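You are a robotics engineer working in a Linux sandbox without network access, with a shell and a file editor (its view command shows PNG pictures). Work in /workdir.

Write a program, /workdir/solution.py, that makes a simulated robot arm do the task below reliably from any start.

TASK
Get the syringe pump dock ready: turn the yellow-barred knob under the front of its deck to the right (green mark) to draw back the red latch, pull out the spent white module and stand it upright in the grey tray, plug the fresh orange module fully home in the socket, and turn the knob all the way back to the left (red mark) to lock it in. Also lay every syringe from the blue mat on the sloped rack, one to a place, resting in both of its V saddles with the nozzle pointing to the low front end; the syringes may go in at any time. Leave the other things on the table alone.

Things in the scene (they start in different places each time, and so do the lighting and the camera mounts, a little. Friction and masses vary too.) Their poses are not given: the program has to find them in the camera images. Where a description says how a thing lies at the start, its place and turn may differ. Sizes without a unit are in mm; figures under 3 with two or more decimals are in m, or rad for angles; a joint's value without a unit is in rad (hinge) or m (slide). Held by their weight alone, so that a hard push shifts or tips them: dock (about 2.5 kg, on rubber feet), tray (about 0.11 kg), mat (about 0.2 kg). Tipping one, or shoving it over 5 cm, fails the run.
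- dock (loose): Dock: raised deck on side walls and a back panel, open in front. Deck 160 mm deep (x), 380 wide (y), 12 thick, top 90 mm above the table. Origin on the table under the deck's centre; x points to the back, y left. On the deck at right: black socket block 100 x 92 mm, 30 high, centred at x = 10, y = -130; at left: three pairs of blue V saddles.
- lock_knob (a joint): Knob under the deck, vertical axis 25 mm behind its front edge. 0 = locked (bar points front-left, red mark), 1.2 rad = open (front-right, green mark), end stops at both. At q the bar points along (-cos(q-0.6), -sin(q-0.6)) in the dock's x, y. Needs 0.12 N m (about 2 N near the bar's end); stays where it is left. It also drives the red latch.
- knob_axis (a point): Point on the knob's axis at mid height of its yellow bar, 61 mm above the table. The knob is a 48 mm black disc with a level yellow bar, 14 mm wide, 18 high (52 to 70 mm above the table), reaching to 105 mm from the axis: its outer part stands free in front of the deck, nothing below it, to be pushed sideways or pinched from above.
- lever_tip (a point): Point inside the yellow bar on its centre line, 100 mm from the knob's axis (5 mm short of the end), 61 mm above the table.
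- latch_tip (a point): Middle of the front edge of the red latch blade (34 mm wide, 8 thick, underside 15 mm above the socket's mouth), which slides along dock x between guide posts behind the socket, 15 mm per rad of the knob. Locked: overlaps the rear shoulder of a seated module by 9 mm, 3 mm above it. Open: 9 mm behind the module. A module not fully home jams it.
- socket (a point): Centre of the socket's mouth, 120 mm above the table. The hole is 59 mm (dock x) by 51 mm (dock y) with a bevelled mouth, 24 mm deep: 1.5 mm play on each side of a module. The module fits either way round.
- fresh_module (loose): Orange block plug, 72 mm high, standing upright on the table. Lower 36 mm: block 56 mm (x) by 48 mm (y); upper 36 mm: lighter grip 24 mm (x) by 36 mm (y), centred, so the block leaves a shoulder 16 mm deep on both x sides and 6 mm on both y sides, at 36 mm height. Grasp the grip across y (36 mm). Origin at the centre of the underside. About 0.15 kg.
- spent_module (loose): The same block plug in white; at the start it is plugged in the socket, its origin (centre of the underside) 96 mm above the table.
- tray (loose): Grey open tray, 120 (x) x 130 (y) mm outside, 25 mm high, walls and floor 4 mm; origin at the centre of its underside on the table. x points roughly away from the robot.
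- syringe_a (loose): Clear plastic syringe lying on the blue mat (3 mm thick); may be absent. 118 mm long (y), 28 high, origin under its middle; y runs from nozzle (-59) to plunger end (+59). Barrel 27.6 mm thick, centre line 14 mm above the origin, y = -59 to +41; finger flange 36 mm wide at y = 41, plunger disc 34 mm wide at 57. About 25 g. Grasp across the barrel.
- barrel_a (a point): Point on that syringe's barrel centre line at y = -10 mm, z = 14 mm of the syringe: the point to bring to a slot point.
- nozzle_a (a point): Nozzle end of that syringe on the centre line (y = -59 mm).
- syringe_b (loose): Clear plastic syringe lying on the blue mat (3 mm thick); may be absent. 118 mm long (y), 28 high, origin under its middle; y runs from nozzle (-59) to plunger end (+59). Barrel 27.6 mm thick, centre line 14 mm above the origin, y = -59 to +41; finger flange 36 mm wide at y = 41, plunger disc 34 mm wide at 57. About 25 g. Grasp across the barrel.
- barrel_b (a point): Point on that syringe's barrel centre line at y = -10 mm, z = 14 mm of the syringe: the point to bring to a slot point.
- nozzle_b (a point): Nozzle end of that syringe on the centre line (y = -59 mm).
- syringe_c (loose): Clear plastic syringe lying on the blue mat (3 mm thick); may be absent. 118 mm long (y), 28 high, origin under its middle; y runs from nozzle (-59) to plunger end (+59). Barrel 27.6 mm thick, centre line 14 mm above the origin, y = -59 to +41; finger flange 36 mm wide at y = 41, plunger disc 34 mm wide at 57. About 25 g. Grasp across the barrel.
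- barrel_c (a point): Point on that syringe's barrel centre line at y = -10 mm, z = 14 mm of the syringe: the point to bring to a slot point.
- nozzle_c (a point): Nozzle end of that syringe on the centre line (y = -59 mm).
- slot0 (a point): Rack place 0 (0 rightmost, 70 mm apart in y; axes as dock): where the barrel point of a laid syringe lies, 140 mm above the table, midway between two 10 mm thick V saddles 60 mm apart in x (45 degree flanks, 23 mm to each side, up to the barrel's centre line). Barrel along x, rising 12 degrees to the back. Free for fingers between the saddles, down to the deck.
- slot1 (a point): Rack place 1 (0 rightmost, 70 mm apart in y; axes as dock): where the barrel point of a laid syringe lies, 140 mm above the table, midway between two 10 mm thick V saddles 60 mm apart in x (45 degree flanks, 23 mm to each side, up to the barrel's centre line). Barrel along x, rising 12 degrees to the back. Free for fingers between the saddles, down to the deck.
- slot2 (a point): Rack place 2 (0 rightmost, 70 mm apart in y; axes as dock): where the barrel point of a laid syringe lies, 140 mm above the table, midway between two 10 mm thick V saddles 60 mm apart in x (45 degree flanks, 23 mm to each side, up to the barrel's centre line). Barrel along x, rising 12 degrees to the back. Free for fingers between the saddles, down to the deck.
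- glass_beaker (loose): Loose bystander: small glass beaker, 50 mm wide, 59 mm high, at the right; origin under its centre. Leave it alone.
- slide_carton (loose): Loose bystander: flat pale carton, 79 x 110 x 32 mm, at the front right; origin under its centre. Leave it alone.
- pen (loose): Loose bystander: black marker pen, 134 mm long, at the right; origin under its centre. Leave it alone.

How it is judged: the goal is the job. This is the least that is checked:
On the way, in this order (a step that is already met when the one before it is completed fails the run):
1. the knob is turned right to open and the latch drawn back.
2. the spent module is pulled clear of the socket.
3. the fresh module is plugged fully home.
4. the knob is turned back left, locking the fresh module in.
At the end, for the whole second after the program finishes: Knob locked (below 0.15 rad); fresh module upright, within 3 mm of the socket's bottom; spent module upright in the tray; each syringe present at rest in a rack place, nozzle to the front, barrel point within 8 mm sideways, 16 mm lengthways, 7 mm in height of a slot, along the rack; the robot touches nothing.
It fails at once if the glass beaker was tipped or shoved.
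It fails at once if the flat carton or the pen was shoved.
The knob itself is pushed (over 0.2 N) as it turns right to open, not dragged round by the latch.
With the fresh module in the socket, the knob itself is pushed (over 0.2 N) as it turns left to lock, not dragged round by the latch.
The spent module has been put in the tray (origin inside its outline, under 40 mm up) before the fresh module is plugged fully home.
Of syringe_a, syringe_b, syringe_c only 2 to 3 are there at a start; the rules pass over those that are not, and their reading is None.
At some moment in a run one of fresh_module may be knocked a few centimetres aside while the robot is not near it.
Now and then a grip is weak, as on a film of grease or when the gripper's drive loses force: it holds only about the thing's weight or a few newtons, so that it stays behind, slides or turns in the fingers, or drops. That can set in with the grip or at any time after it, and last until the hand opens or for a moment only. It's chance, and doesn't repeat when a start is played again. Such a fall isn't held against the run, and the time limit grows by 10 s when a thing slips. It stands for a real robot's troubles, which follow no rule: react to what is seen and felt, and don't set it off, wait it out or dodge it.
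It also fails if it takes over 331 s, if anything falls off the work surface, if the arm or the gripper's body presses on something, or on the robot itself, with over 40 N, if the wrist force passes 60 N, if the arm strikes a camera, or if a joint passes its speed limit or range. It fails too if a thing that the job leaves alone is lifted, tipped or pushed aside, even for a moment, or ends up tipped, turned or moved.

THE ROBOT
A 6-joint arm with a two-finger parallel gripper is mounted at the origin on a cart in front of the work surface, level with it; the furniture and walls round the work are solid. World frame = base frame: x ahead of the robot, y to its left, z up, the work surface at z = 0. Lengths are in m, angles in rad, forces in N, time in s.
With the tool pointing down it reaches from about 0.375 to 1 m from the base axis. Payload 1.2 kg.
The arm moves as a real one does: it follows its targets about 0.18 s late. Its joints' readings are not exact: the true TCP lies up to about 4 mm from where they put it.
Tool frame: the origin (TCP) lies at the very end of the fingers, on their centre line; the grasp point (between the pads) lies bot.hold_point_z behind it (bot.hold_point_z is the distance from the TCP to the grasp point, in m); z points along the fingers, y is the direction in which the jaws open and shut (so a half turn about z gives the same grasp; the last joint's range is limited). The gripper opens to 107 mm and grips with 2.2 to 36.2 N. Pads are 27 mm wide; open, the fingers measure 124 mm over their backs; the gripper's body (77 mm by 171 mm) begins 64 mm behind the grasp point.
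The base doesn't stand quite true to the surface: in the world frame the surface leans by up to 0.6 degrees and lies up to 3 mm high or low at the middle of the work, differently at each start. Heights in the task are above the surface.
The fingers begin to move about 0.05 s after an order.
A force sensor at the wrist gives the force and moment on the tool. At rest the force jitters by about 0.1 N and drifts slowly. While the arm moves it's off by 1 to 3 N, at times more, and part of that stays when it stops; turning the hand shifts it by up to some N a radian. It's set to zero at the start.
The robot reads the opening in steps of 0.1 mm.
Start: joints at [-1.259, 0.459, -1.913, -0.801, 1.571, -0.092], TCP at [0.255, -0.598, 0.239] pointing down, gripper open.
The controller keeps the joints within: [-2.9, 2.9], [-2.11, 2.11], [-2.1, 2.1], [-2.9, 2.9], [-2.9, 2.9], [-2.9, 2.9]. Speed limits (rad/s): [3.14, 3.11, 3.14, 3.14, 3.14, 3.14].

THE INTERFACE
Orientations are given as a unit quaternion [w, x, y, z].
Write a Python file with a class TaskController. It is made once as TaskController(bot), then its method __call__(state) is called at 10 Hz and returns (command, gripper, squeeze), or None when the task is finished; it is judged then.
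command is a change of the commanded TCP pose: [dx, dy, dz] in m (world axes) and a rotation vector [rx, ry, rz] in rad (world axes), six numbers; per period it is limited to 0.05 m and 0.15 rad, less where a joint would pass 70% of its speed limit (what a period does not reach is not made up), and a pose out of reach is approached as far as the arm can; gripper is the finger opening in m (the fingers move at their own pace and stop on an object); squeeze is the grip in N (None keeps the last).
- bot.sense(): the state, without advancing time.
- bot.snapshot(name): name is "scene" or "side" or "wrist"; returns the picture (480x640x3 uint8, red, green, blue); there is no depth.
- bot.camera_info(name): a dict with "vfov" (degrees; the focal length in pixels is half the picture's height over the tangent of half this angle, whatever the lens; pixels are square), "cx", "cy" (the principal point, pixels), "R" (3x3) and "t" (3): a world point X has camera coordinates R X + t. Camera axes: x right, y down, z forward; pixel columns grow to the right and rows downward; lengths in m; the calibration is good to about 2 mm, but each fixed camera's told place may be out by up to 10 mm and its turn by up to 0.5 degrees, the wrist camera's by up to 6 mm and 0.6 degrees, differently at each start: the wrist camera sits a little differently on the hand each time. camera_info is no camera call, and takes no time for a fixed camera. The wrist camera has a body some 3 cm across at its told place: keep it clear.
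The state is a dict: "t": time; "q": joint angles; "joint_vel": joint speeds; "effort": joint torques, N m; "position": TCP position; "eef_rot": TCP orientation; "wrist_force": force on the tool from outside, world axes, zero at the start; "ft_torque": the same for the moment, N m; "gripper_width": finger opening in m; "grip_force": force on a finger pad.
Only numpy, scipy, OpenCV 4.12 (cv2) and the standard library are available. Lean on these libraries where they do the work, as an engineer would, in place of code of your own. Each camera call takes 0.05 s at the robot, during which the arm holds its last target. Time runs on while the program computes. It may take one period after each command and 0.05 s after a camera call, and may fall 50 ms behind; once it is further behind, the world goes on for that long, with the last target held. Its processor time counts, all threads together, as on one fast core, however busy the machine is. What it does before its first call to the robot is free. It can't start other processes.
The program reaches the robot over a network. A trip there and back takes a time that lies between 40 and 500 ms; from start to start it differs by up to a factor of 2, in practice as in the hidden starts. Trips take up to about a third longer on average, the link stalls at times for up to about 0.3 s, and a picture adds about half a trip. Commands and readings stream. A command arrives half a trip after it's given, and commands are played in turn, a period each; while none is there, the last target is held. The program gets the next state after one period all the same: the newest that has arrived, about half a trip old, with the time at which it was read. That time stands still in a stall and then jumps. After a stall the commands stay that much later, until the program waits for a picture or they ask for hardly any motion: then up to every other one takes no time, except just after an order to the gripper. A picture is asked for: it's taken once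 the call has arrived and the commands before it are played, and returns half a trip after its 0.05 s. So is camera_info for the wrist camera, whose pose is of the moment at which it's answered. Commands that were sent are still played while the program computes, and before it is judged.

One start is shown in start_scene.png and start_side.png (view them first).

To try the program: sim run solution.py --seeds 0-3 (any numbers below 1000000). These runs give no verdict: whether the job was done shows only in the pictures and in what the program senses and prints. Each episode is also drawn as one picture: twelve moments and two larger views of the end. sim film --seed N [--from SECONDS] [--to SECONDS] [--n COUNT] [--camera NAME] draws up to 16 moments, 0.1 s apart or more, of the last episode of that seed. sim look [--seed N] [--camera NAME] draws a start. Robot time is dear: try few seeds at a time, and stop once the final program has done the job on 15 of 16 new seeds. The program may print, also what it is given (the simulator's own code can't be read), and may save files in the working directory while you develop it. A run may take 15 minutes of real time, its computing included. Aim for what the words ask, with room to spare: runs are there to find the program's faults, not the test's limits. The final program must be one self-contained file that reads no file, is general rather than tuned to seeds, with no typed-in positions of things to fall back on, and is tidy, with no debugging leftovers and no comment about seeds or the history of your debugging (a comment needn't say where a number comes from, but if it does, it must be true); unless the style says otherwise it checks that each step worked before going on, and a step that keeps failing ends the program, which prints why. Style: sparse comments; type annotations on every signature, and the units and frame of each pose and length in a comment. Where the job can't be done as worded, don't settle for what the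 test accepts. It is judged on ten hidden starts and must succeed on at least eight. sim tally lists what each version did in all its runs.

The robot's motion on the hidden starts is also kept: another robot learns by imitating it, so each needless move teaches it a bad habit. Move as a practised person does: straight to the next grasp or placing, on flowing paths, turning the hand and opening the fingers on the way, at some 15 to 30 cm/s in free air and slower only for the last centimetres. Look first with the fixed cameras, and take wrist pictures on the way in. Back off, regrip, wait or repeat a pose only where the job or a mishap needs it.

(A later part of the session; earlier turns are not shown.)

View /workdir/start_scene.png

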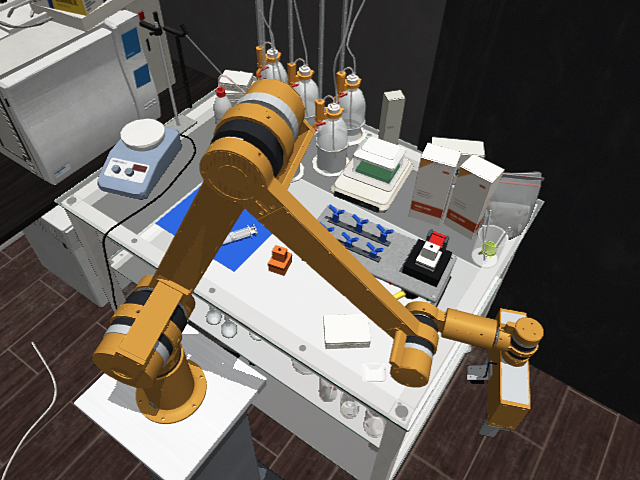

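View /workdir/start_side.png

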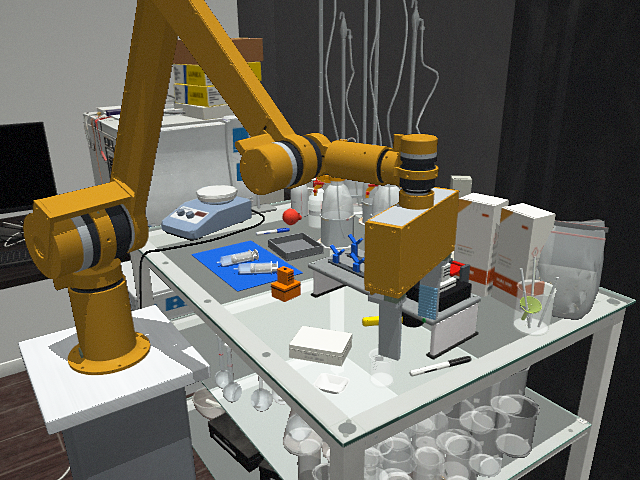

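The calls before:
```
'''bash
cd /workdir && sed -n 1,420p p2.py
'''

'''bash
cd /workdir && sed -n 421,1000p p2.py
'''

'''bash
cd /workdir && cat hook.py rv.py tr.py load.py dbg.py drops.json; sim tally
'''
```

```text


# ---------------------------------------------------------------- motion

Motion = Generator[Array, None, Any]

FAST, BRISK, SLOW, GENTLE, CREEP = 0.28, 0.15, 0.06, 0.025, 0.008  # m/s
TURN_RATE = 1.25  # rad/s
PERIOD = 0.1  # s
BLEND = np.array([1, 2, 2, 2, 1]) / 8
CRASH_FORCE = 15.0  # N


class Fault(Exception):
    """A step went wrong."""


class Leg(NamedTuple):
    """A straight stretch of a path: its end, its speed (m/s), the finger opening (m) ordered as it
    begins, and the force (N) against the path's last direction that ends the path."""
    pose: Pose
    speed: float = FAST
    opening: float | None = None
    feel: float | None = None


class Robot:
    """Keeps the commanded pose, and turns paths into one command a period."""

    def __init__(self, bot: Any) -> None:
        self.bot = bot
        self.state = bot.sense()
        self.target = self.tool()
        self.opening, self.squeeze = self.state["gripper_width"], 25.0
        self.idle_force = np.zeros(3)  # N, as read at the last stop in free air
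        self.grasp_width = 0.0  # m, 0 while the hand is empty
        self.trail: deque[Array] = deque(maxlen=3)  # the last TCP places with the thing still in hand
        self.lenses = {name: bot.camera_info(name) for name in ("scene", "side", "wrist")}
        told = {name: np.linalg.inv(frame(info["t"], info["R"])) for name, info in self.lenses.items()}
        self.mounts = {**told, "wrist": np.linalg.inv(self.target) @ told["wrist"]}  # wrist: in the tool frame

    def tool(self) -> Frame:
        return frame(self.state["position"], Rotation.from_quat(self.state["eef_rot"], scalar_first=True).as_matrix())

    @property
    def pose(self) -> Pose:
        return hand_pose(self.target)

    def command(self, target: Frame) -> Array:
        turn = Rotation.from_matrix(target[:3, :3] @ self.target[:3, :3].T).as_rotvec()
        shift, self.target = target[:3, 3] - self.target[:3, 3], target
        return np.r_[shift, turn]

    def wait(self, periods: int) -> Motion:
        for _ in range(periods):
            yield np.zeros(6)

    def fold_wrist(self, goal: Pose) -> Motion:
        """Swing to a pose in joint space, through the straight wrist: the arm starts with its wrist
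        turned outwards, and that way it cannot reach the near half of the table."""
        start, end = self.state["q"], inverse(goal)
        speeds = np.convolve(np.ones(33), BLEND)
        for share in np.cumsum(speeds) / speeds.sum():
            yield self.command(forward(start + share * (end - start)))
        yield from self.wait(1)

    def follow(self, *legs: Leg) -> Motion:
        """Run through the legs with blended corners. Returns whether a feeling leg met its force."""
        poses = np.array([self.pose] + [leg.pose for leg in legs])
        steps = np.diff(poses, axis=0)
        times = np.r_[0, np.cumsum(np.maximum(np.linalg.norm(steps[:, :3], axis=1) / [leg.speed for leg in legs],
                                              np.linalg.norm(steps[:, 3:], axis=1) / TURN_RATE) + 1e-6)]
        clock = np.arange(2 - len(BLEND), np.ceil(times[-1] / PERIOD) + len(BLEND)) * PERIOD
        path = np.array([np.convolve(np.interp(clock, times, column), BLEND, "valid") for column in poses.T]).T
        if not reachable(*path[::2], path[-1]):
            raise Fault(f"the way to {np.round(poses[-1], 3)} is out of reach")
        if legs[-1].speed == CREEP:
            path = np.vstack([path, [path[-1]] * 3])
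        against = -steps[-1, :3] / (np.linalg.norm(steps[-1, :3]) + 1e-9)
        for index, pose in enumerate(path):
            leg = legs[int(np.clip(np.searchsorted(times, (index - 1) * PERIOD) - 1, 0, len(legs) - 1))]
            if leg.opening is not None:
                self.opening = leg.opening
            yield self.command(hand_frame(pose))
            force = self.state["wrist_force"] - self.idle_force
            if leg.feel and force @ against > leg.feel:
                yield from self.ease_off()
                return True
            if np.linalg.norm(force) > CRASH_FORCE and index > 6:  # earlier readings stem from the last path
                yield from self.ease_off()
                raise Fault(f"the hand met {np.linalg.norm(force):.0f} N")
            if trouble := self.grip_trouble(just_lifted=steps[0, 2] > 0 and span(pose, poses[0]) < 0.005):
                yield from self.brake(path[index:])
                raise Fault(trouble)
        return False

    def grip_trouble(self, just_lifted: bool = False) -> str:
        """A slack grip is only worth a stop while the thing can be put straight back."""
        if not self.grasp_width:
            return ""
        if self.state["gripper_width"] < 0.6 * self.grasp_width:
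            self.grasp_width = 0.0
            return "it slipped out of the fingers"
        if self.state["gripper_width"] > self.grasp_width - 0.002:
            self.trail.append(self.state["position"])
        return "the grip went slack" if just_lifted and self.state["grip_force"] < 0.4 * self.squeeze else ""

    def brake(self, path: Array) -> Motion:
        for along in (0.6, 0.85):
            yield self.command(hand_frame(np.array([np.interp(along, np.arange(len(path)), column) for column in path.T])))

    def ease_off(self) -> Motion:
        """Bring the target back to where the hand is."""
        here, target = hand_pose(self.tool()), self.pose
        count = int(max(np.linalg.norm((here - target)[:3]) / 0.045, np.linalg.norm((here - target)[3:]) / 0.13)) + 1
        for pose in np.linspace(target, here, count + 1)[1:]:
            yield self.command(hand_frame(pose))

    def close(self, squeeze: float) -> Motion:
        """Shut the fingers with a force in N; returns their opening in m."""
        self.opening, self.squeeze = 0.0, squeeze
        yield from self.wait(1)
        for _ in range(15):
            before = self.state
            yield from self.wait(1)
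            still = abs(self.state["gripper_width"] - before["gripper_width"]) < 0.0004 and self.state["t"] > before["t"]
            if still and (self.state["grip_force"] > 1 or self.state["gripper_width"] < 0.002):
                break
        return self.state["gripper_width"]

    def release(self, opening: float) -> Motion:
        self.opening, self.grasp_width = opening, 0.0
        for _ in range(15):
            yield from self.wait(1)
            if self.state["gripper_width"] > opening - 0.006:
                return

    def view(self, name: str) -> View:
        image = self.bot.snapshot(name)
        self.state = self.bot.sense()
        if name != "wrist":
            return View(image, self.lenses[name], self.mounts[name])
        view = View(image, self.lenses[name], self.tool() @ self.mounts[name])
        view.hide(placed(self.tool(), gripper_model(self.state["gripper_width"])))
        view.hidden[405:] = True
        return view

    def look(self) -> Motion:
        """Let the arm come to rest in free air, and take a wrist picture."""
        yield from self.wait(2 if np.abs(self.state["joint_vel"]).max() < 0.2 else 3)
        for _ in range(4):
            view = self.view("wrist")
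            if np.abs(self.state["joint_vel"]).max() < 0.015:
                break
        self.target, self.idle_force = self.tool(), self.state["wrist_force"]
        return view


# ---------------------------------------------------------------- things, grips and places

class Grip(NamedTuple):
    """The tool in the thing's frame, the width between the pads (m), how unwelcome the grip is, and
    a turn of the hand (rad) that the thing gives way to as the fingers close."""
    tool: Frame
    width: float
    cost: float
    skew: float = 0.0


def module_grips(best_tilt: float) -> list[Grip]:
    return [Grip(frame(turn=rot(2, quarter * np.pi / 2))
                 @ frame((0.008 * np.sin(tilt), 0, 0.0415 + 0.013 * abs(np.sin(tilt))), rot(1, -tilt) @ DOWN),
                 0.024 if quarter % 2 else 0.036, 1.5 * (quarter % 2) + 3 * abs(tilt - best_tilt))
            for quarter in range(4) for tilt in (0, 0.25, 0.45, -0.25, -0.45, 0.8, -0.8, 1.0, -1.0, 1.2, -1.2, 1.57, -1.57)]


def syringe_grips() -> list[Grip]:
    return [Grip(frame((0, y, BARREL[2]), rot(1, lean) @ rot(2, way * np.pi / 2) @ rot(1, -tilt) @ DOWN) @ frame((0, 0, 0.008)),
                 0.0274, 100 * abs(y + 0.007) + 6 * abs(lean) + 6 * abs(tilt) + 8 * abs(skew), skew)
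            for y in (-0.007, -0.014, 0.008, 0.022, -0.028) for way in (1, -1)
            for lean, tilt, skew in [(0, 0, s) for s in (0, 0.1, -0.1, 0.2, -0.2, 0.29, -0.29)]
            + [(0.3, 0, 0), (-0.3, 0, 0), (0, 0.4, 0), (0, -0.4, 0)]]


@dataclass(eq=False)
class Thing:
    """Something to be moved, and where it is believed to be."""
    name: str
    model: Model
    bulk: Solid  # in its own frame
    rests: list[Array]  # the ways it can lie on a level surface
    grips: list[Grip]
    squeeze: float  # N
    lookout: float  # m above its grasp for the wrist picture
    where: Frame
    lost: bool = False  # then `where` only says where to search
    sightings: list[View] = field(default_factory=list)  # wrist views since it last moved

    @property
    def is_syringe(self) -> bool:
        return self.name == "syringe"

    def points(self, where: Frame) -> Array:
        return apply(where @ self.bulk.where, lattice(-self.bulk.half * 1000, self.bulk.half * 1000, (3, 5, 2)))


def module(name: str, paint: str, best_tilt: float, where: Frame) -> Thing:
    return Thing(name, module_model(paint), solid((-28, -24, 0), (28, 24, 72)),
                 [np.eye(3), rot(1, np.pi / 2), rot(0, np.pi / 2)], module_grips(best_tilt), 22, 0.075, where)


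def syringe(where: Frame) -> Thing:
    return Thing("syringe", syringe_model("any"), solid((-15, -59, 0), (15, 59, 28)), [np.eye(3)], syringe_grips(), 12, 0.1, where)


def find_fallen(view: View, thing: Thing, floor: Array) -> Fit:
    """Find a thing over some world places: lying flat on them, or else askew on what stands there."""
    model = placed(np.linalg.inv(thing.bulk.where), thing.model)

    def attempt(height: float, turns: list[Array], count: int, doubt: Vector) -> Fit:
        places = floor + (0, 0, height)
        pixels = view.project(places)[0]
        colours = pick(view.image, pixels)
        if model[0].paint == "orange":
            likely = pick(view.map("orange"), pixels) > 0.5
        else:
            likely = (colours.min(1) > 40) & (np.ptp(colours, axis=1) < 0.4 * colours.max(1))
        places = places[likely & ~pick(view.hidden, pixels) & (pixels > 10).all(1) & (pixels < (630, 470)).all(1)]
        guesses = peaks(*scan([view], model, places, turns, 0.003), count, 0.012) if len(places) else []
        return best(fit([view], model, guess @ frame(turn=flip), doubt, (10, 8, 5, 3, 3), 4)
                    for guess in guesses for flip in (yaws(2) if thing.is_syringe else yaws(1)))

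    found = best(attempt((np.abs(rest) @ thing.bulk.half)[2], [yaw @ rest for yaw in yaws(30)], 4, (0.01, 0.01, 0.002, 0.05, 0.05, 0.05))
                 for rest in thing.rests)
    if found.score < 0.7:
        floor = floor[::2]
        turns = ([yaw @ rot(0, pitch) for yaw in yaws(24) for pitch in (-0.7, -0.35, 0, 0.35, 0.7)] if thing.is_syringe else
                 [yaw @ rot(1, lean) @ spin for yaw in yaws(14) for lean in (0.4, 0.8, 1.2, 1.6, 2.0) for spin in yaws(4, 0, np.pi)])
        askew = attempt(0.045, turns, 10, (0.01, 0.01, 0.015, 0.2, 0.2, 0.2))
        found = askew if askew.score > found.score + 0.08 else found
    return Fit(found.where @ np.linalg.inv(thing.bulk.where), found.score)


class Site(NamedTuple):
    """Where a thing is to be put."""
    base: str  # "dock", "tray" or "world"
    frames: list[Frame]  # the thing's possible frames on the base
    lookout: float  # m above it for the wrist picture
    entry: float  # m above it at which the thing may first touch
    play: float  # m by which its height may be out
    touch: float  # N that show it has arrived
    outward: float = -1.0  # least outward share of the fingers' direction


SOCKET_SITE = Site("dock", [SEAT @ frame(turn=turn) for turn in yaws(2)], 0.05, 0.028, 0.0025, 4.5)
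# Fingers slanted outwards keep the folded wrist away from what stands behind the tray.
TRAY_SITE = Site("tray", [frame((0, 0, 0.004), turn) for turn in yaws(24)], 0.075, 0.010, 0.005, 3.0, 0.41)
RACK_SITES = [Site("dock", [slot], 0.045, 0.006, 0.003, 1.2) for slot in SLOTS]


class Plan(NamedTuple):
    grip: Grip
    pick: Pose
    opening: float  # m
    site: Site
    goal: Frame  # on the site's base


def clearance(points: Array, solids: Iterable[Solid]) -> float:
    """Least distance of world points from the solids, m."""
    return min(float(np.linalg.norm(np.maximum(item.offsets(points), 0), axis=1).min()) for item in solids)


def upper_hull(heights: Array) -> list[int]:
    """Indices of the corners of a string pulled taut over evenly spaced heights."""
    corners = [0]
    while corners[-1] < len(heights) - 1:
        slopes = (heights[corners[-1] + 1:] - heights[corners[-1]]) / np.arange(1, len(heights) - corners[-1])
        corners.append(corners[-1] + len(slopes) - int(np.argmax(slopes[::-1])))
    return corners


class Table:
    """What is known to be on the table, and the ways past it."""

    def __init__(self) -> None:
        self.bases = {"world": np.eye(4)}
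        self.knob = 0.0
        self.mat = np.zeros((4, 2))  # world corners
        self.things: list[Thing] = []
        self.heights: list[Array] = []  # world points measured on the surface

    @property
    def dock(self) -> Frame:
        return self.bases["dock"]

    def level(self, places: Array, above: float = 0) -> Array:
        """World places moved to a height (m) above the table's surface."""
        known = np.array(self.heights)
        middle = known.mean(0)
        slope = np.linalg.lstsq(np.vstack([(known - middle)[:, :2], 0.12 * np.eye(2)]), np.r_[known[:, 2] - middle[2], 0, 0])[0]
        return np.concatenate([places[..., :2], ((places[..., :2] - middle[:2]) @ slope + middle[2] + above)[..., None]], -1)

    def floor(self, places: Array) -> Array:
        """World places moved onto whatever level surface lies there."""
        on_deck = (DECK.moved(self.dock).offsets(places)[..., :2] < 0).all(-1)
        in_tray = (np.abs(apply(np.linalg.inv(self.bases["tray"]), places)[..., :2]) < 0.06).all(-1)
        return self.level(places, np.select([on_deck, in_tray, within(self.mat, places) > 0], [0.09, 0.004, 0.003]))

    def solids(self, without: Thing | None = None) -> list[Solid]:
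        return ([item.moved(self.dock) for item in DOCK_SOLIDS] + [BAR_SOLID.moved(bar_frame(self.dock, self.knob))]
                + [item.moved(self.bases["tray"]) for item in TRAY_SOLIDS]
                + [thing.bulk.moved(thing.where) for thing in self.things if thing is not without and not thing.lost])

    def fits_hand(self, pose: Pose, opening: float, lookout: float, thing: Thing) -> bool:
        """Whether the open hand can come straight down to a pose from its lookout (m) above."""
        if not reachable(pose, raised(pose, lookout)):
            return False
        points = hand_points(pose, opening)
        if (points[:, 2] < self.level(points, 0.002)[:, 2]).any():
            return False
        return clearance(np.vstack([points + (0, 0, up) for up in (0, 0.025, 0.06)]), self.solids(thing)) > 0.003

    def plan(self, thing: Thing, site: Site, start: Pose) -> Plan | None:
        """The clear and reachable grip and goal that turn the hand least."""
        options = []
        picks = hand_pose(np.array([thing.where @ grip.tool @ frame(turn=rot(2, grip.skew)) for grip in thing.grips]))
        for goal in site.frames:
            tools = np.array([self.bases[site.base] @ goal @ grip.tool for grip in thing.grips])
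            outward = (tools[:, :2, 2] * tools[:, :2, 3]).sum(1) / np.linalg.norm(tools[:, :2, 3], axis=1)
            for grip, pick_pose, put, out in zip(thing.grips, picks, hand_pose(tools), outward):
                if out > site.outward and max(np.abs(np.r_[pick_pose[4:], put[4:]])) < 1.3:
                    cost = grip.cost + 0.5 * (abs(pick_pose[3] - start[3]) + abs(put[3] - pick_pose[3]) + abs(put[3]))
                    options.append((cost, grip, pick_pose, put, goal))
        blocked = set()
        for _, grip, pick_pose, put, goal in sorted(options, key=lambda option: option[0]):
            for spare in (0.018, 0.010):
                opening = grip.width + spare + 0.025 * abs(grip.skew)
                if (id(grip), spare) in blocked or not self.fits_hand(pick_pose, opening, thing.lookout, thing):
                    blocked.add((id(grip), spare))
                elif self.fits_hand(put, grip.width + 0.014, site.lookout + 0.03, thing):
                    return Plan(grip, pick_pose, opening, site, goal)
        return None

    def parking(self, thing: Thing) -> Site:
        """The freest spot near the mat, to put a thing down on and take it up in a better grip."""
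        places = self.floor(grid(np.r_[self.mat.mean(0), 0], 0.25, 0.02))
        places = places[in_work_area(places) & (places[:, 0] > self.mat[:, 0].min() + 0.07) & (places[:, 0] < self.mat[:, 0].max() - 0.04)
                        & (np.abs(within(self.mat, places)) > 0.045) & (places[:, 1] < self.mat[:, 1].max())]
        spot = max(places, key=lambda place: clearance(place + [(0, 0, 0.02), (0, 0, 0.08)], self.solids(thing)))
        turns = [rest @ rot(2, spin) for rest in thing.rests for spin in (0, np.pi)]
        frames = [frame(spot + (0, 0, (np.abs(turn) @ thing.bulk.half)[2]), rot(2, bearing(spot) + yaw) @ turn)
                  @ np.linalg.inv(thing.bulk.where) for turn in turns for yaw in np.arange(8) * np.pi / 4]
        return Site("world", [where for where in frames if where[:2, 2] @ spot[:2] < 0.01], 0.06, 0.012, 0.006, 2.0)

    def route(self, start: Pose, end: Pose, opening: float, load: Thing | None = None, held: Frame | None = None) -> list[Leg]:
        """Straight up out of reach of things, then a straight line in plan, arched over what is in the way."""
        solids = self.solids(load)
        tops = [apply(item.where, CORNERS * item.half)[:, 2].max() for item in solids]
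        poses = np.linspace(start, end, int(max(span(start, end) / 0.015, np.abs(end - start)[3:].max() / 0.15)) + 2)
        heights = np.zeros(len(poses))
        for index, pose in enumerate(poses):
            points = hand_points(pose, opening)
            if load:
                points = np.vstack([points, load.points(hand_frame(pose) @ held)])
            ground = np.full(len(points), 0.06 if min(span(pose, start), span(pose, end)) > 0.04 else 0.0)
            for item, top in zip(solids, tops):
                below = (item.offsets(np.c_[points[:, :2], np.full(len(points), item.where[2, 3])]) < 0.012).all(1)
                ground[below] = np.maximum(ground[below], top)
            heights[index] = pose[2] + (ground - points[:, 2]).max() + (0.027 if load else 0.02)
        heights[[0, -1]] = np.maximum(heights[[0, -1]], (start[2], end[2]))
        poses[:, 2] = heights
        legs = [Leg(poses[index]) for index in upper_hull(heights)]
        rise = heights[0] - start[2]
        legs[:1] = [Leg(raised(start, min(rise, 0.02)), SLOW if load else BRISK), Leg(poses[0], 0.2)]
        if load and rise > 0.06:
            legs.insert(2, Leg(poses[0] + (legs[2].pose - poses[0]) * min(1, 0.015 / (span(legs[2].pose, start) + 1e-6)), 0.1))
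        return legs + [Leg(end, BRISK)]


# ---------------------------------------------------------------- the job

ATTEMPTS = 5
BAR_PUSH = 0.080  # m from the knob's axis
BAR_STRADDLE = 0.030  # m between the fingers round the 14 mm bar
DOCK_DOUBT = (0.002, 0.002, 0.002, 0.003, 0.003, 0.01)


class TaskController:
    def __init__(self, bot: Any) -> None:
        self.robot, self.table = Robot(bot), Table()
        self.spent = module("spent module", "any", 0.45, np.eye(4))
        self.fresh = module("fresh module", "orange", 0.25, np.eye(4))
        self.script = self.run()

    def __call__(self, state: dict[str, Any]) -> tuple[Array, float, float] | None:
        self.robot.state = state
        try:
            return next(self.script), self.robot.opening, self.robot.squeeze
        except StopIteration:
            return None
        except Fault as fault:
            print(f"Stopped: {fault}")
            return None

    def run(self) -> Motion:
        yield from self.survey()
        yield from self.turn_knob(KNOB_OPEN)
        yield from self.deliver(self.spent, TRAY_SITE)
        self.survey_loose_things()
        yield from self.plug_in()
        yield from self.turn_knob(0)
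        for _ in range(ATTEMPTS):
            while waiting := [thing for thing in self.table.things if thing.is_syringe and not self.is_home(thing)]:
                yield from self.deliver(min(waiting, key=lambda thing: span(thing.where[:3, 3], self.robot.pose)), self.free_slot())
            if not self.is_home(self.spent):
                yield from self.deliver(self.spent, TRAY_SITE)
            if (yield from self.inspect()):
                print("Done: the dock is ready")
                return
```

```text
        raise Fault("things do not stay where they are put")

    # -- looking

    def survey(self) -> Motion:
        """Find the dock, swing over to its knob, and correct all three cameras."""
        robot, table = self.robot, self.table
        scene = robot.view("scene")
        wrist = View(robot.bot.snapshot("wrist"), robot.lenses["wrist"], robot.target @ robot.mounts["wrist"])
        mount, dock = calibrate_wrist(wrist, robot.target, robot.opening), find_dock(scene)
        if mount.score < 0.4 or dock.score < 0.3:
            raise Fault("the cameras do not show the dock and the fingers")
        robot.mounts["wrist"] = robot.mounts["wrist"] @ mount.where
        table.bases["dock"], robot.opening = dock.where, 0.06
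        yield from robot.fold_wrist(self.knob_lookout())
        view = yield from robot.look()
        if robot.state["q"][4] > 0:
            raise Fault("the wrist did not fold")
        side = robot.view("side")
        dock = locate([view], DOCK, table.dock, 0.03, [0], (0.02, 0.02, 0.004, 0.004, 0.004, 0.05))
        if dock.score < 0.4:
            raise Fault("the wrist camera does not show the dock")
        table.bases["dock"] = dock.where
        self.read_knob(view)
        table.heights.append(apply(table.dock, SEAT[:3, 3] * (1, 1, 0)))
        self.spent.where = table.dock @ SEAT
        table.things.append(self.spent)
        for name, fixed in (("scene", scene), ("side", side)):
            recalibrate(fixed, placed(table.dock, DOCK + LATCH), [np.eye(4)], (8, 5, 3, 2))
            robot.mounts[name] = fixed.camera
        side.hide(placed(table.dock, DOCK))
        tray = find_tray([side], table.dock)
        if tray.score < 0.4:
            raise Fault("the tray is not to be seen")
        table.bases["tray"] = frame(table.level(tray.where[:3, 3]), tray.where[:3, :3])
        table.mat = find_mat(side)

    def survey_loose_things(self) -> None:
        """With the arm over the tray, the scene camera sees the fresh module and the mat."""
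        table = self.table
        for name in ("scene", "side"):
            view = self.robot.view(name)
            places = table.level(grid((0, 0, 0), 0.8, 0.005))
            places = places[in_work_area(places)]
            for height in (0.015, 0.06):
                places = places[pick(view.map("orange"), view.project(places + (0, 0, height))[0]) > 0.5]
            guesses = peaks(*scan([view], self.fresh.model, places, yaws(12, 0, np.pi), 0.003), 1, 0) if len(places) else []
            found = best(fit([view], self.fresh.model, guess @ frame(turn=turn), flat(0.01), (3, 3, 2), 3)
                         for guess in guesses for turn in yaws(2, 0, np.pi))
            self.note_syringes(view)
            if found.score > 0.6:
                self.fresh.where = found.where
                table.things.append(self.fresh)
                return
        raise Fault("the fresh module is not to be seen")

    def note_syringes(self, view: View) -> list[Thing]:
        """Update the syringes that a view shows on the mat, and return them."""
        table, seen = self.table, []
        for found in find_syringes(view, table.mat, lambda places: table.level(places, 0.003)):
            others = [thing for thing in table.things if thing.is_syringe and thing not in seen]
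            known = [thing for thing in others if gap_between(found.where, thing.where) < 0.022 and thing.where[2, 3] < 0.05]
            ends = view.project(apply(found.where, [(0, y, BARREL[2]) for y in (-0.06, 0.06)]))[0]
            if known and not ((ends > 0) & (ends < (640, 420))).all():
                continue
            thing = (known or [thing for thing in others if thing.lost] or [syringe(found.where)])[0]
            thing.where, thing.lost = found.where, False
            seen.append(thing)
            if thing not in table.things:
                table.things.append(thing)
        return seen

    def update_dock(self, view: View) -> None:
        found = fit([view], DOCK, self.table.dock, DOCK_DOUBT)
        if found.score < 0.5:
            found = best([found, locate([view], DOCK, self.table.dock, 0.02, (-0.05, 0, 0.05), np.multiply(DOCK_DOUBT, 2))])
        if found.score > 0.35:
            self.table.bases["dock"] = found.where

    def read_knob(self, view: View) -> None:
        self.table.knob = knob_angle(view, self.table.dock)
        if np.isnan(self.table.knob):
            raise Fault("the knob's bar is not to be seen")

    def is_home(self, thing: Thing) -> bool:
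        table = self.table
        if thing.lost:
            return False
        if thing is self.spent:
            local = np.linalg.inv(table.bases["tray"]) @ thing.where
            return bool((np.abs(local[:3, 3]) < (0.04, 0.045, 0.012)).all() and local[2, 2] > 0.995)
        if thing is self.fresh:
            local = np.linalg.inv(table.dock @ SEAT) @ thing.where
            return bool((np.abs(local[:3, 3]) < (0.005, 0.005, 0.0025)).all() and local[2, 2] > 0.997)
        locals_ = [np.linalg.inv(table.dock @ slot) @ thing.where for slot in SLOTS]
        return any((np.abs(apply(local, BARREL) - BARREL) < (0.005, 0.012, 0.006)).all() and local[1, 1] > 0.99 for local in locals_)

    def free_slot(self) -> Site:
        racked = [thing.where[:3, 3] for thing in self.table.things if thing.is_syringe and self.is_home(thing)]
        for site in RACK_SITES:
            if all(span(place, apply(self.table.dock, site.frames[0][:3, 3])) > 0.035 for place in racked):
                return site
        raise Fault("the rack is full")

    def inspect(self) -> Motion:
        """Rise clear and look the work over; whatever is amiss is noted for another round."""
        robot, table = self.robot, self.table
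        racked = [thing for thing in table.things if thing.is_syringe]
        middle = apply(table.dock, (0.012, 0.035 * max(len(racked) - 1, 0), 0.235))
        yield from self.travel(np.r_[middle, bearing(table.dock[:3, 0]), 0.2, 0], 0.1)
        view = yield from robot.look()
        self.update_dock(view)
        for thing in racked:
            found = locate([view], thing.model, thing.where, 0.014, [0], (0.01, 0.003, 0.001, 0.01, 0.01, 0.02))
            thing.lost = found.score < 0.35
            thing.where = thing.where if thing.lost else found.where
        fixed = [robot.view("side"), robot.view("scene")]
        self.note_syringes(fixed[0])
        self.spent.lost = max(fit([view], self.spent.model, self.spent.where, flat(0.003, turn=0.05), (3, 2), 3).score
                              for view in fixed) < 0.45
        return all(self.is_home(thing) for thing in table.things if thing is not self.fresh)

    def sight(self, thing: Thing) -> Motion:
        """Place a thing exactly, from just above it."""
        table = self.table
        view = yield from self.robot.look()
        if thing.is_syringe and within(table.mat, thing.where[:3, 3]) > 0 and thing in self.note_syringes(view):
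            return
        if thing is self.spent and span(thing.where[:3, 3], apply(table.dock, SEAT[:3, 3])) < 0.005:
            self.update_dock(view)
            found = fit([view], module_model("light", 28.5), table.dock @ SEAT, (0.001, 0.001, 0.001, 0.003, 0.003, 0.02))
        elif thing.sightings:
            found = fit([view, *thing.sightings], thing.model, thing.where, (0.005, 0.005, 0.008, 0.1, 0.1, 0.1), (10, 6, 4, 3), 4)
        else:
            found = locate([view], thing.model, thing.where, 0.04, np.arange(12) * np.pi / 12, flat(0.01))
        if found.score < 0.5:
            thing.lost = True
            raise Fault("it is not where it was")
        thing.where = self.settled(thing, found.where)
        if thing is self.fresh and not thing.sightings and abs(found.where[2, 3]) < 0.008 and within(table.mat, found.where[:3, 3]) < -0.04:
            table.heights.append(found.where[:3, 3])

    def settled(self, thing: Thing, where: Frame) -> Frame:
        """A syringe's frame with its x axis level, and resting on the surface if it nearly does."""
        if not thing.is_syringe:
            return where
        centre, (x, y, z) = apply(where, (0, 0, BARREL[2])), where[:3, 1]
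        pitch, resting = np.arcsin(z), self.table.floor(centre) + (0, 0, BARREL[2])
        if abs(pitch) < 0.1 and abs(centre[2] - resting[2]) < 0.007:
            centre, pitch = resting, 0.0
        return frame(centre, rot(2, np.arctan2(-x, y)) @ rot(0, pitch)) @ frame((0, 0, -BARREL[2]))

    def search(self, thing: Thing) -> Motion:
        """Look for a lost thing from above, first where it fell and then round about."""
        table, candidates = self.table, []
        for offset in np.vstack([(0, 0), 0.15 * CIRCLE[8::-3], 0.15 * CIRCLE[[11, 14]]]):
            spot = thing.where[:3, 3] + np.r_[offset, 0]
            azimuth, radius = bearing(spot), np.clip(np.hypot(*spot[:2]) + 0.03, 0.42, 0.68)
            height = 0.23 if clearance(spot[None] * (1, 1, 0), [DECK.moved(table.dock)]) < 0.14 else 0.16
            poses = [np.r_[rot(2, azimuth) @ (radius, 0, height), azimuth, tilt, 0] for tilt in (0.15, 0.4)]
            yield from self.travel(poses[0] if radius < 0.58 else poses[1], 0.09)
            view = yield from self.robot.look()
            if thing.is_syringe and thing in self.note_syringes(view):
                return
            for other in table.things:
                if not other.lost:
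                    view.hide(placed(other.where, other.model))
            candidates.append((find_fallen(view, thing, table.floor(grid(spot, 0.13, 0.005))), view))
            found, view = max(candidates, key=lambda candidate: candidate[0].score)
            if found.score > 0.62 - 0.03 * len(candidates):
                thing.where, thing.lost, thing.sightings = self.settled(thing, found.where), False, [view]
                return
        raise Fault("it is nowhere to be seen")

    def in_hand(self, view: View, thing: Thing, held: Frame) -> Frame:
        """The thing in the tool frame; between the pads it can only slide, and turn about their axis."""
        tool = self.robot.target
        pivot, skew = placed(held, thing.model), 0.04 if thing.is_syringe else 0.003
        slides = grid((0, 0, 0), 0.028, 0.0035)[:, [0, 2, 1]]
        guesses = peaks(*scan([view], pivot, apply(tool, slides), [tool[:3, :3] @ rot(1, a) for a in np.arange(-10, 11) * 0.14], 0.002), 1, 0)
        steady = fit([view], pivot, tool, (0.003, 0.003, 0.003, 0.003, 0.02, skew), (12, 6, 3, 3))
        slipped = best(fit([view], pivot, guess, (0.005, 0.005, 0.005, 0.01, 0.1, skew), (12, 8, 4, 3)) for guess in guesses)
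        found = slipped if slipped.score > steady.score + 0.1 else steady
        if found.score < 0.35:
            raise Fault("its place in the fingers is unclear")
        change = np.linalg.inv(tool) @ found.where
        view.hide(placed(found.where, pivot))
        if thing.is_syringe and np.linalg.norm(change[:3, 3]) < 0.006 and abs(change[0, 2]) < 0.06:
            return held
        return frame(change[:3, 3] * (1, 0, 1), rot(1, np.arctan2(change[0, 2], change[0, 0]))) @ held

    # -- moving

    def travel(self, end: Pose, opening: float) -> Motion:
        """Take the empty hand to a pose, setting the fingers once they are clear."""
        legs = self.table.route(self.robot.pose, end, max(self.robot.opening, min(opening, 0.06)))
        yield from self.robot.follow(*legs[:2], *[leg._replace(opening=opening) for leg in legs[2:]])

    def bar_pose(self, angle: float, aside: float = 0) -> Pose:
        """The fingers astride the bar at a knob angle, shifted by aside (m) towards open."""
        bar = bar_frame(self.table.dock, angle)
        return np.r_[apply(bar, (-BAR_PUSH, -aside, -0.005)), bearing(bar[:3, 0]), 0.25, 0]

    def knob_lookout(self) -> Pose:
        angle = self.table.knob
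        return self.bar_pose(angle) + np.r_[self.table.dock[:3, 0] * 0.03 + (0, 0, 0.13), (0.6 - angle) / 2, 0.05, 0]

    def turn_knob(self, stop: float) -> Motion:
        """Come down astride the bar and push it to an end stop with one finger. The dock gives way
        to little more force than the knob does, so the push goes by place and the camera checks it."""
        robot, table = self.robot, self.table
        way = 1 if stop else -1
        lead = way * (BAR_STRADDLE - 0.014) / 2
        down = self.bar_pose(table.knob)
        legs = [Leg(raised(down, 0.035), 0.22, BAR_STRADDLE), Leg(down, 0.08), Leg(self.bar_pose(table.knob, lead / 2), 0.03)]
        for extra in (0.001, 0.003, 0.005):
            arc = [Leg(self.bar_pose(angle, lead), 0.1) for angle in np.linspace(table.knob, stop - way * 0.05, 8)[1:]]
            yield from robot.follow(*legs, *arc, Leg(self.bar_pose(stop, lead + way * extra), GENTLE))
            yield from robot.wait(1)
            self.read_knob(robot.view("wrist"))
            if way * (stop - table.knob) < 0.05:
                yield from robot.follow(Leg(self.bar_pose(stop, lead / 2), SLOW))
                return
            legs = []
        raise Fault(f"the knob sticks at {table.knob:.2f} rad")

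    def plug_in(self) -> Motion:
        """Seat the fresh module, and check it on the way to the knob."""
        table = self.table
        for _ in range(ATTEMPTS):
            yield from self.deliver(self.fresh, SOCKET_SITE)
            yield from self.travel(self.knob_lookout(), 0.06)
            view = yield from self.robot.look()
            self.update_dock(view)
            self.read_knob(view)
            found = fit([view], module_model("orange", 28.5), table.dock @ SEAT, (0.0005, 0.0005, 0.01, 0.02, 0.02, 0.01), (12, 8, 4, 3))
            self.fresh.where, self.fresh.lost = found.where, found.score < 0.4
            if self.is_home(self.fresh):
                return
            print("The fresh module is not home: trying again")
        raise Fault("the fresh module does not go home")

    def deliver(self, thing: Thing, site: Site) -> Motion:
        """Take a thing from wherever it is to a site."""
        for _ in range(ATTEMPTS):
            plan = None
            try:
                if thing.lost:
                    yield from self.search(thing)
                    if self.is_home(thing):
                        return
                plan = self.choose(thing, site)
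                yield from self.travel(raised(plan.pick, thing.lookout), plan.opening)
                yield from self.sight(thing)
                plan = self.choose(thing, site)
                yield from self.grasp(thing, plan)
                yield from self.put(thing, plan)
                if plan.site is site and not thing.lost:
                    return
            except Fault as fault:
                print(f"Trouble with the {thing.name}: {fault}")
                yield from self.let_go(thing, plan)
        raise Fault(f"the {thing.name} could not be put in its place")

    def choose(self, thing: Thing, site: Site) -> Plan:
        start = self.robot.pose
        plan = self.table.plan(thing, site, start) or self.table.plan(thing, self.table.parking(thing), start)
        if plan is None:
            thing.lost = True
            raise Fault("there is no room to grasp it")
        return plan

    def grasp(self, thing: Thing, plan: Plan) -> Motion:
        robot = self.robot
        robot.trail.clear()
        clear = max(0.03, thing.points(thing.where)[:, 2].max() + 0.012 - plan.pick[2])
        if np.abs(plan.pick - robot.pose)[3:].max() > 0.3 or span(plan.pick, robot.pose) > 0.03:
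            legs = self.table.route(robot.pose, raised(plan.pick, clear + 0.02), plan.opening)
        else:
            legs = []
        robot.opening = plan.opening
        if (yield from robot.follow(*legs, Leg(raised(plan.pick, clear), BRISK), Leg(raised(plan.pick, 0.008), SLOW, feel=5),
                                    Leg(plan.pick, 0.04, feel=5))):
            raise Fault("the fingers landed on something")
        width = yield from robot.close(thing.squeeze)
        if abs(width - plan.grip.width) > 0.003:
            raise Fault(f"the fingers closed to {width * 1000:.0f} mm")
        robot.grasp_width = width
        thing.sightings = []

    def put(self, thing: Thing, plan: Plan) -> Motion:
        """Carry the thing to its site, see how it and the site lie, and lower it until it is felt to arrive."""
        robot, table, site = self.robot, self.table, plan.site
        held = np.linalg.inv(plan.grip.tool)

        def arrival() -> Pose:
            return hand_pose(table.bases[site.base] @ plan.goal @ np.linalg.inv(held))
        yield from robot.follow(*table.route(robot.pose, raised(arrival(), site.lookout), plan.grip.width, thing, held))
        for _ in range(3):
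            view = yield from robot.look()
            if trouble := robot.grip_trouble():
                raise Fault(trouble)
            held = self.in_hand(view, thing, held)
            if site.base == "dock":
                self.update_dock(view)
            elif site.base == "tray":
                tray = locate([view], TRAY, table.bases["tray"], 0.04, (-0.1, 0, 0.1), flat(0.02, 0.0001))
                table.bases["tray"] = tray.where if tray.score > 0.4 else table.bases["tray"]
            down, opening = arrival(), plan.grip.width + 0.014
            if not table.fits_hand(down, opening, 0.02, thing):
                raise Fault("it has turned too far in the fingers")
            firm = max(site.touch, 4.0)
            touched = yield from robot.follow(Leg(raised(down, site.entry + 0.012), 0.1), Leg(raised(down, site.entry), SLOW, feel=firm),
                                              Leg(raised(down, site.play), GENTLE, feel=firm),
                                              Leg(raised(down, -site.play - 0.002), CREEP, feel=site.touch))
            short = robot.pose[2] - down[2]
            if not touched or short < site.play + 0.0025:
                thing.where = robot.target @ held
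                if touched and site.base == "tray":
                    table.heights.append(thing.where[:3, 3] - (0, 0, 0.004))
                thing.lost = not touched and site.base == "tray"
                yield from robot.release(opening)
                return
            print(f"The {thing.name} stopped {short * 1000:.0f} mm short: looking again")
            yield from robot.follow(Leg(raised(down, site.lookout), SLOW))
        raise Fault("it does not go down into its place")

    def let_go(self, thing: Thing, plan: Plan | None) -> Motion:
        """After a fault: put the thing back if it is still in hand, or else work out where it went."""
        robot = self.robot
        if robot.grasp_width:
            try:
                near = span(robot.pose, plan.pick) < 0.01
                above = raised(plan.pick, 0.07)
                legs = [] if near else self.table.route(robot.pose, above, plan.grip.width, thing, np.linalg.inv(plan.grip.tool))
                yield from robot.follow(*legs, Leg(plan.pick, 0.04, feel=6))
                thing.lost = not near
                robot.trail.clear()
            except Fault as fault:
                print(f"Trouble putting it back: {fault}")
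        if robot.trail and span(robot.trail[-1], plan.pick) > 0.01:
            landing = robot.trail[-1] + (robot.trail[-1] - robot.trail[0]) * (1, 1, 0)
            thing.where, thing.lost = frame(landing), True
        robot.trail.clear()
        if robot.opening == 0:
            yield from robot.release(plan.opening)
```

```text

import pickle as _pk, time as _tm, os as _os, json as _js
np.set_printoptions(precision=4,suppress=True,linewidth=200)
_R=[];_F=[];_n=[0];_V=[]
def _dump(*x):
    if _F: _pk.dump(x,_F[0]);_F[0].flush()
def log(*a): print(f"{_R[0].state['t']:.1f}",*a)
def _d(w): return f"{np.round(w[:3,3]*1000,1)} {np.round(Rotation.from_matrix(w[:3,:3]).as_euler('xyz'),3)}"
_vi=View.__init__
def _vinit(self,image,info,camera=None):
    _vi(self,image,info,camera);self._id=_n[0];_n[0]+=1;_V[:]=[self];_dump('view',dict(im=image,info=info,cam=self.camera,st=_R[0].state))
View.__init__=_vinit
_fit=fit;_last=[]
def fit(views,model,*a,**k):
    r=_fit(views,model,*a,**k);_last.append(round(float(r.score),2));_dump('fit',views[0]._id,r.where,r.score,[tuple(p) for p in model],views[0].camera);return r
def _wrap(cls,name,show):
    import inspect
    f=getattr(cls,name)
    if inspect.isgeneratorfunction(f):
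        def g(*a,**k):
            r=yield from f(*a,**k);log(name,show(r,*a),_last[-8:]);_last.clear();return r
    else:
        def g(*a,**k):
            r=f(*a,**k);log(name,show(r,*a),_last[-8:]);_last.clear();return r
    setattr(cls,name,g)
_TC=TaskController
_wrap(_TC,'survey',lambda r,s:f"dock {_d(s.table.dock)} tray {_d(s.table.bases['tray'])}")
_wrap(_TC,'update_dock',lambda r,s,v:_d(s.table.dock))
_wrap(_TC,'read_knob',lambda r,s,v:round(s.table.knob,3))
_wrap(_TC,'sight',lambda r,s,t:t.name+_d(t.where))
_wrap(_TC,'search',lambda r,s,t:t.name+_d(t.where))
_wrap(_TC,'survey_loose_things',lambda r,s:[np.round(t.where[:2,3],3).tolist() for t in s.table.things])
_wrap(_TC,'in_hand',lambda r,s,v,t,h:_d(np.linalg.inv(h)@r))
_wrap(_TC,'grasp',lambda r,s,t,p:f"{p.pick} w={p.grip.width} skew={p.grip.skew} o={p.opening:.3f} {p.site.base}")
_wrap(_TC,'put',lambda r,s,t,p:_d(np.linalg.inv(s.table.bases[p.site.base]@p.goal)@t.where))
_wrap(_TC,'plug_in',lambda r,s:_d(np.linalg.inv(s.table.dock@SEAT)@s.fresh.where))
_wrap(_TC,'inspect',lambda r,s:(r,[(t.lost,np.round(apply(np.linalg.inv(s.table.dock)@t.where,BARREL)*1000).tolist()) for t in s.table.things if t.is_syringe]))
DROPS=_js.load(open('drops.json'))
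def force_drop(self,r,st):
    # DROPS[key] = list of [grasp number, metres travelled in plan]
    rb=self.robot
    if rb.grasp_width and self.k==1: self.p0=st['position']
    for d in DROPS.get(str(self.key),[]):
        if d[0]==self.g and rb.grasp_width and len(d)==2 and span(st['position'],self.p0)>=d[1]: d.append(1);self.dt=2;log('FORCED DROP')
    if getattr(self,'dt',0)>0:
        self.dt-=1;return r[0],st['gripper_width']+.003,r[2]
    return r
class TaskController(_TC):
    def __init__(self,bot):
        _TC.__init__(self,bot);_R[:]=[self.robot]
        self.key=int(abs(self.robot.lenses['scene']['t'][0])*1e6)%10000
        n='d/q_%04d.pk'%self.key;print(n);_F[:]=[open(n,'wb')];self.weak=False;self.g=0;self.k=0;self.was=0
    def __call__(self,st):
        try: r=_TC.__call__(self,st)
        except Exception:
            import traceback;print(traceback.format_exc());r=None
        rb=self.robot
        w=bool(rb.grasp_width) and st['grip_force']<.6*rb.squeeze
        if rb.grasp_width and not self.was: self.g+=1;self.k=0
        self.was=rb.grasp_width;self.k+=1
        if w!=self.weak: log('WEAK' if w else 'weak over',round(st['grip_force'],1),'tick',self.k)
        self.weak=w
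        _dump('log',st,rb.target,rb.opening)
        if r is not None and DROPS: r=force_drop(self,r,st)
        return r
import sys,p1 as S
from dbg import *
from load import load
L=load(sys.argv[1]);T=[]
ids=[int(a) for a in sys.argv[2:]] or range(len(L['views']))
for i in ids:
    v=L['views'][i];V=S.View(v['im'],v['info'],v['cam']);it=[]
    for j,w,sc,m,c in sorted([f for f in L['fits'] if f[0]==i],key=lambda f:-f[2]):
        m=[S.Part(*p) for p in m];ce=S.apply(w,np.vstack([p.points for p in m]).mean(0))
        if np.allclose(c,np.eye(4)) or any(len(m)==len(m2) and np.linalg.norm(ce-c2)<.04 for m2,_,c2 in it): continue
        V.camera=c;it.append((m,w,ce))
    o=show(S,V,[x[:2] for x in it[:4]],.75 if len(ids)>6 else 1);cv2.putText(o,f"{i} {v['st']['t']:.1f}",(5,20),0,.6,(255,0,255),2);T.append(o)
sheet(T,4 if len(ids)>6 else 3)
import sys,p1 as S
from dbg import *
from load import load
L=load(sys.argv[1])
for a,b in zip(sys.argv[2::2],sys.argv[3::2]):
  for st,T,o in L['log']:
    if float(a)<=st['t']<=float(b): print(f"{st['t']:.2f}",np.round(T[:3,3]*1000,1),np.round((st['position']-T[:3,3])*1000,1),np.round(st['wrist_force'],1),f"w={st['gripper_width']*1000:.1f} g={st['grip_force']:.1f} o={o*1000:.0f}")
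  print()
import pickle
def load(k):
    L=dict(log=[],views=[],fits=[]);f=open(f'd/q_{k}.pk','rb')
    while True:
        try: x=pickle.load(f)
        except Exception: return L
        if x[0]=='view': L['views'].append(x[1])
        else: L['log' if x[0]=='log' else 'fits'].append(x[1:])
import numpy as np,cv2,pickle,glob,time
np.set_printoptions(precision=3,suppress=True,linewidth=200)
def show(S,view,items,k=1,crop=None):
    o=cv2.resize((255*(view.image[...,::-1]/255)**.7).astype('u1'),None,fx=k,fy=k,interpolation=cv2.INTER_CUBIC)
    for m,w in items:
        ol=S.Outline(view,m,w,3)
        for p in ol.pixels(w): cv2.circle(o,tuple(np.round(((p+.5)*k-.5)*16).astype(int)),14,(0,255,0),-1,cv2.LINE_AA,4)
    if crop: o=o[int(crop[1]*k):int(crop[3]*k),int(crop[0]*k):int(crop[2]*k)]
    return o
def sheet(t,n,f='pics/t.png'):
    t=t+[t[0]*0]*(-len(t)%n); cv2.imwrite(f,np.vstack([np.hstack(t[i:i+n]) for i in range(0,len(t),n)]))
def ds(F):
    from scipy.spatial.transform import Rotation as R
    return f"{np.round(F.where[:3,3]*1000,1)} {np.round(R.from_matrix(F.where[:3,:3]).as_euler('xyz'),3)} s={F.score:.2f}"
{"8045":[[1,0.15]],"3057":[[3,0.03]],"5005":[[2,0.04],[4,0.2]],"4724":[[1,0.42],[4,0.3]]}
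version 1, probe0.py: 20 runs, on seeds 0-19; peak wrist force 0 N, highest fall 0 mm, largest shift of a thing to be left alone 0 mm
version 2, probe1.py: 3 runs, on seeds 0-2; peak wrist force 1 N, highest fall 0 mm, largest shift of a thing to be left alone 0 mm
version 3, probe2.py: 3 runs, on seeds 3-5; peak wrist force 1 N, highest fall 0 mm, largest shift of a thing to be left alone 0 mm
version 4, dev.py: 1 runs, on seeds 0; peak wrist force 21 N, highest fall 3 mm, largest shift of a thing to be left alone 0 mm
version 5, dev.py: 6 runs, on seeds 1-6; peak wrist force 61 N, highest fall 0 mm, largest shift of a thing to be left alone 8 mm
version 6, dev.py: 1 runs, on seeds 5; peak wrist force 31 N, highest fall 0 mm, largest shift of a thing to be left alone 0 mm
version 7, dev.py: 4 runs, on seeds 5-8; peak wrist force 13 N, highest fall 0 mm, largest shift of a thing to be left alone 0 mm
version 8, dev.py: 4 runs, on seeds 5-8; peak wrist force 14 N, highest fall 64 mm, largest shift of a thing to be left alone 0 mm
The program as it stands hasn't run.
```

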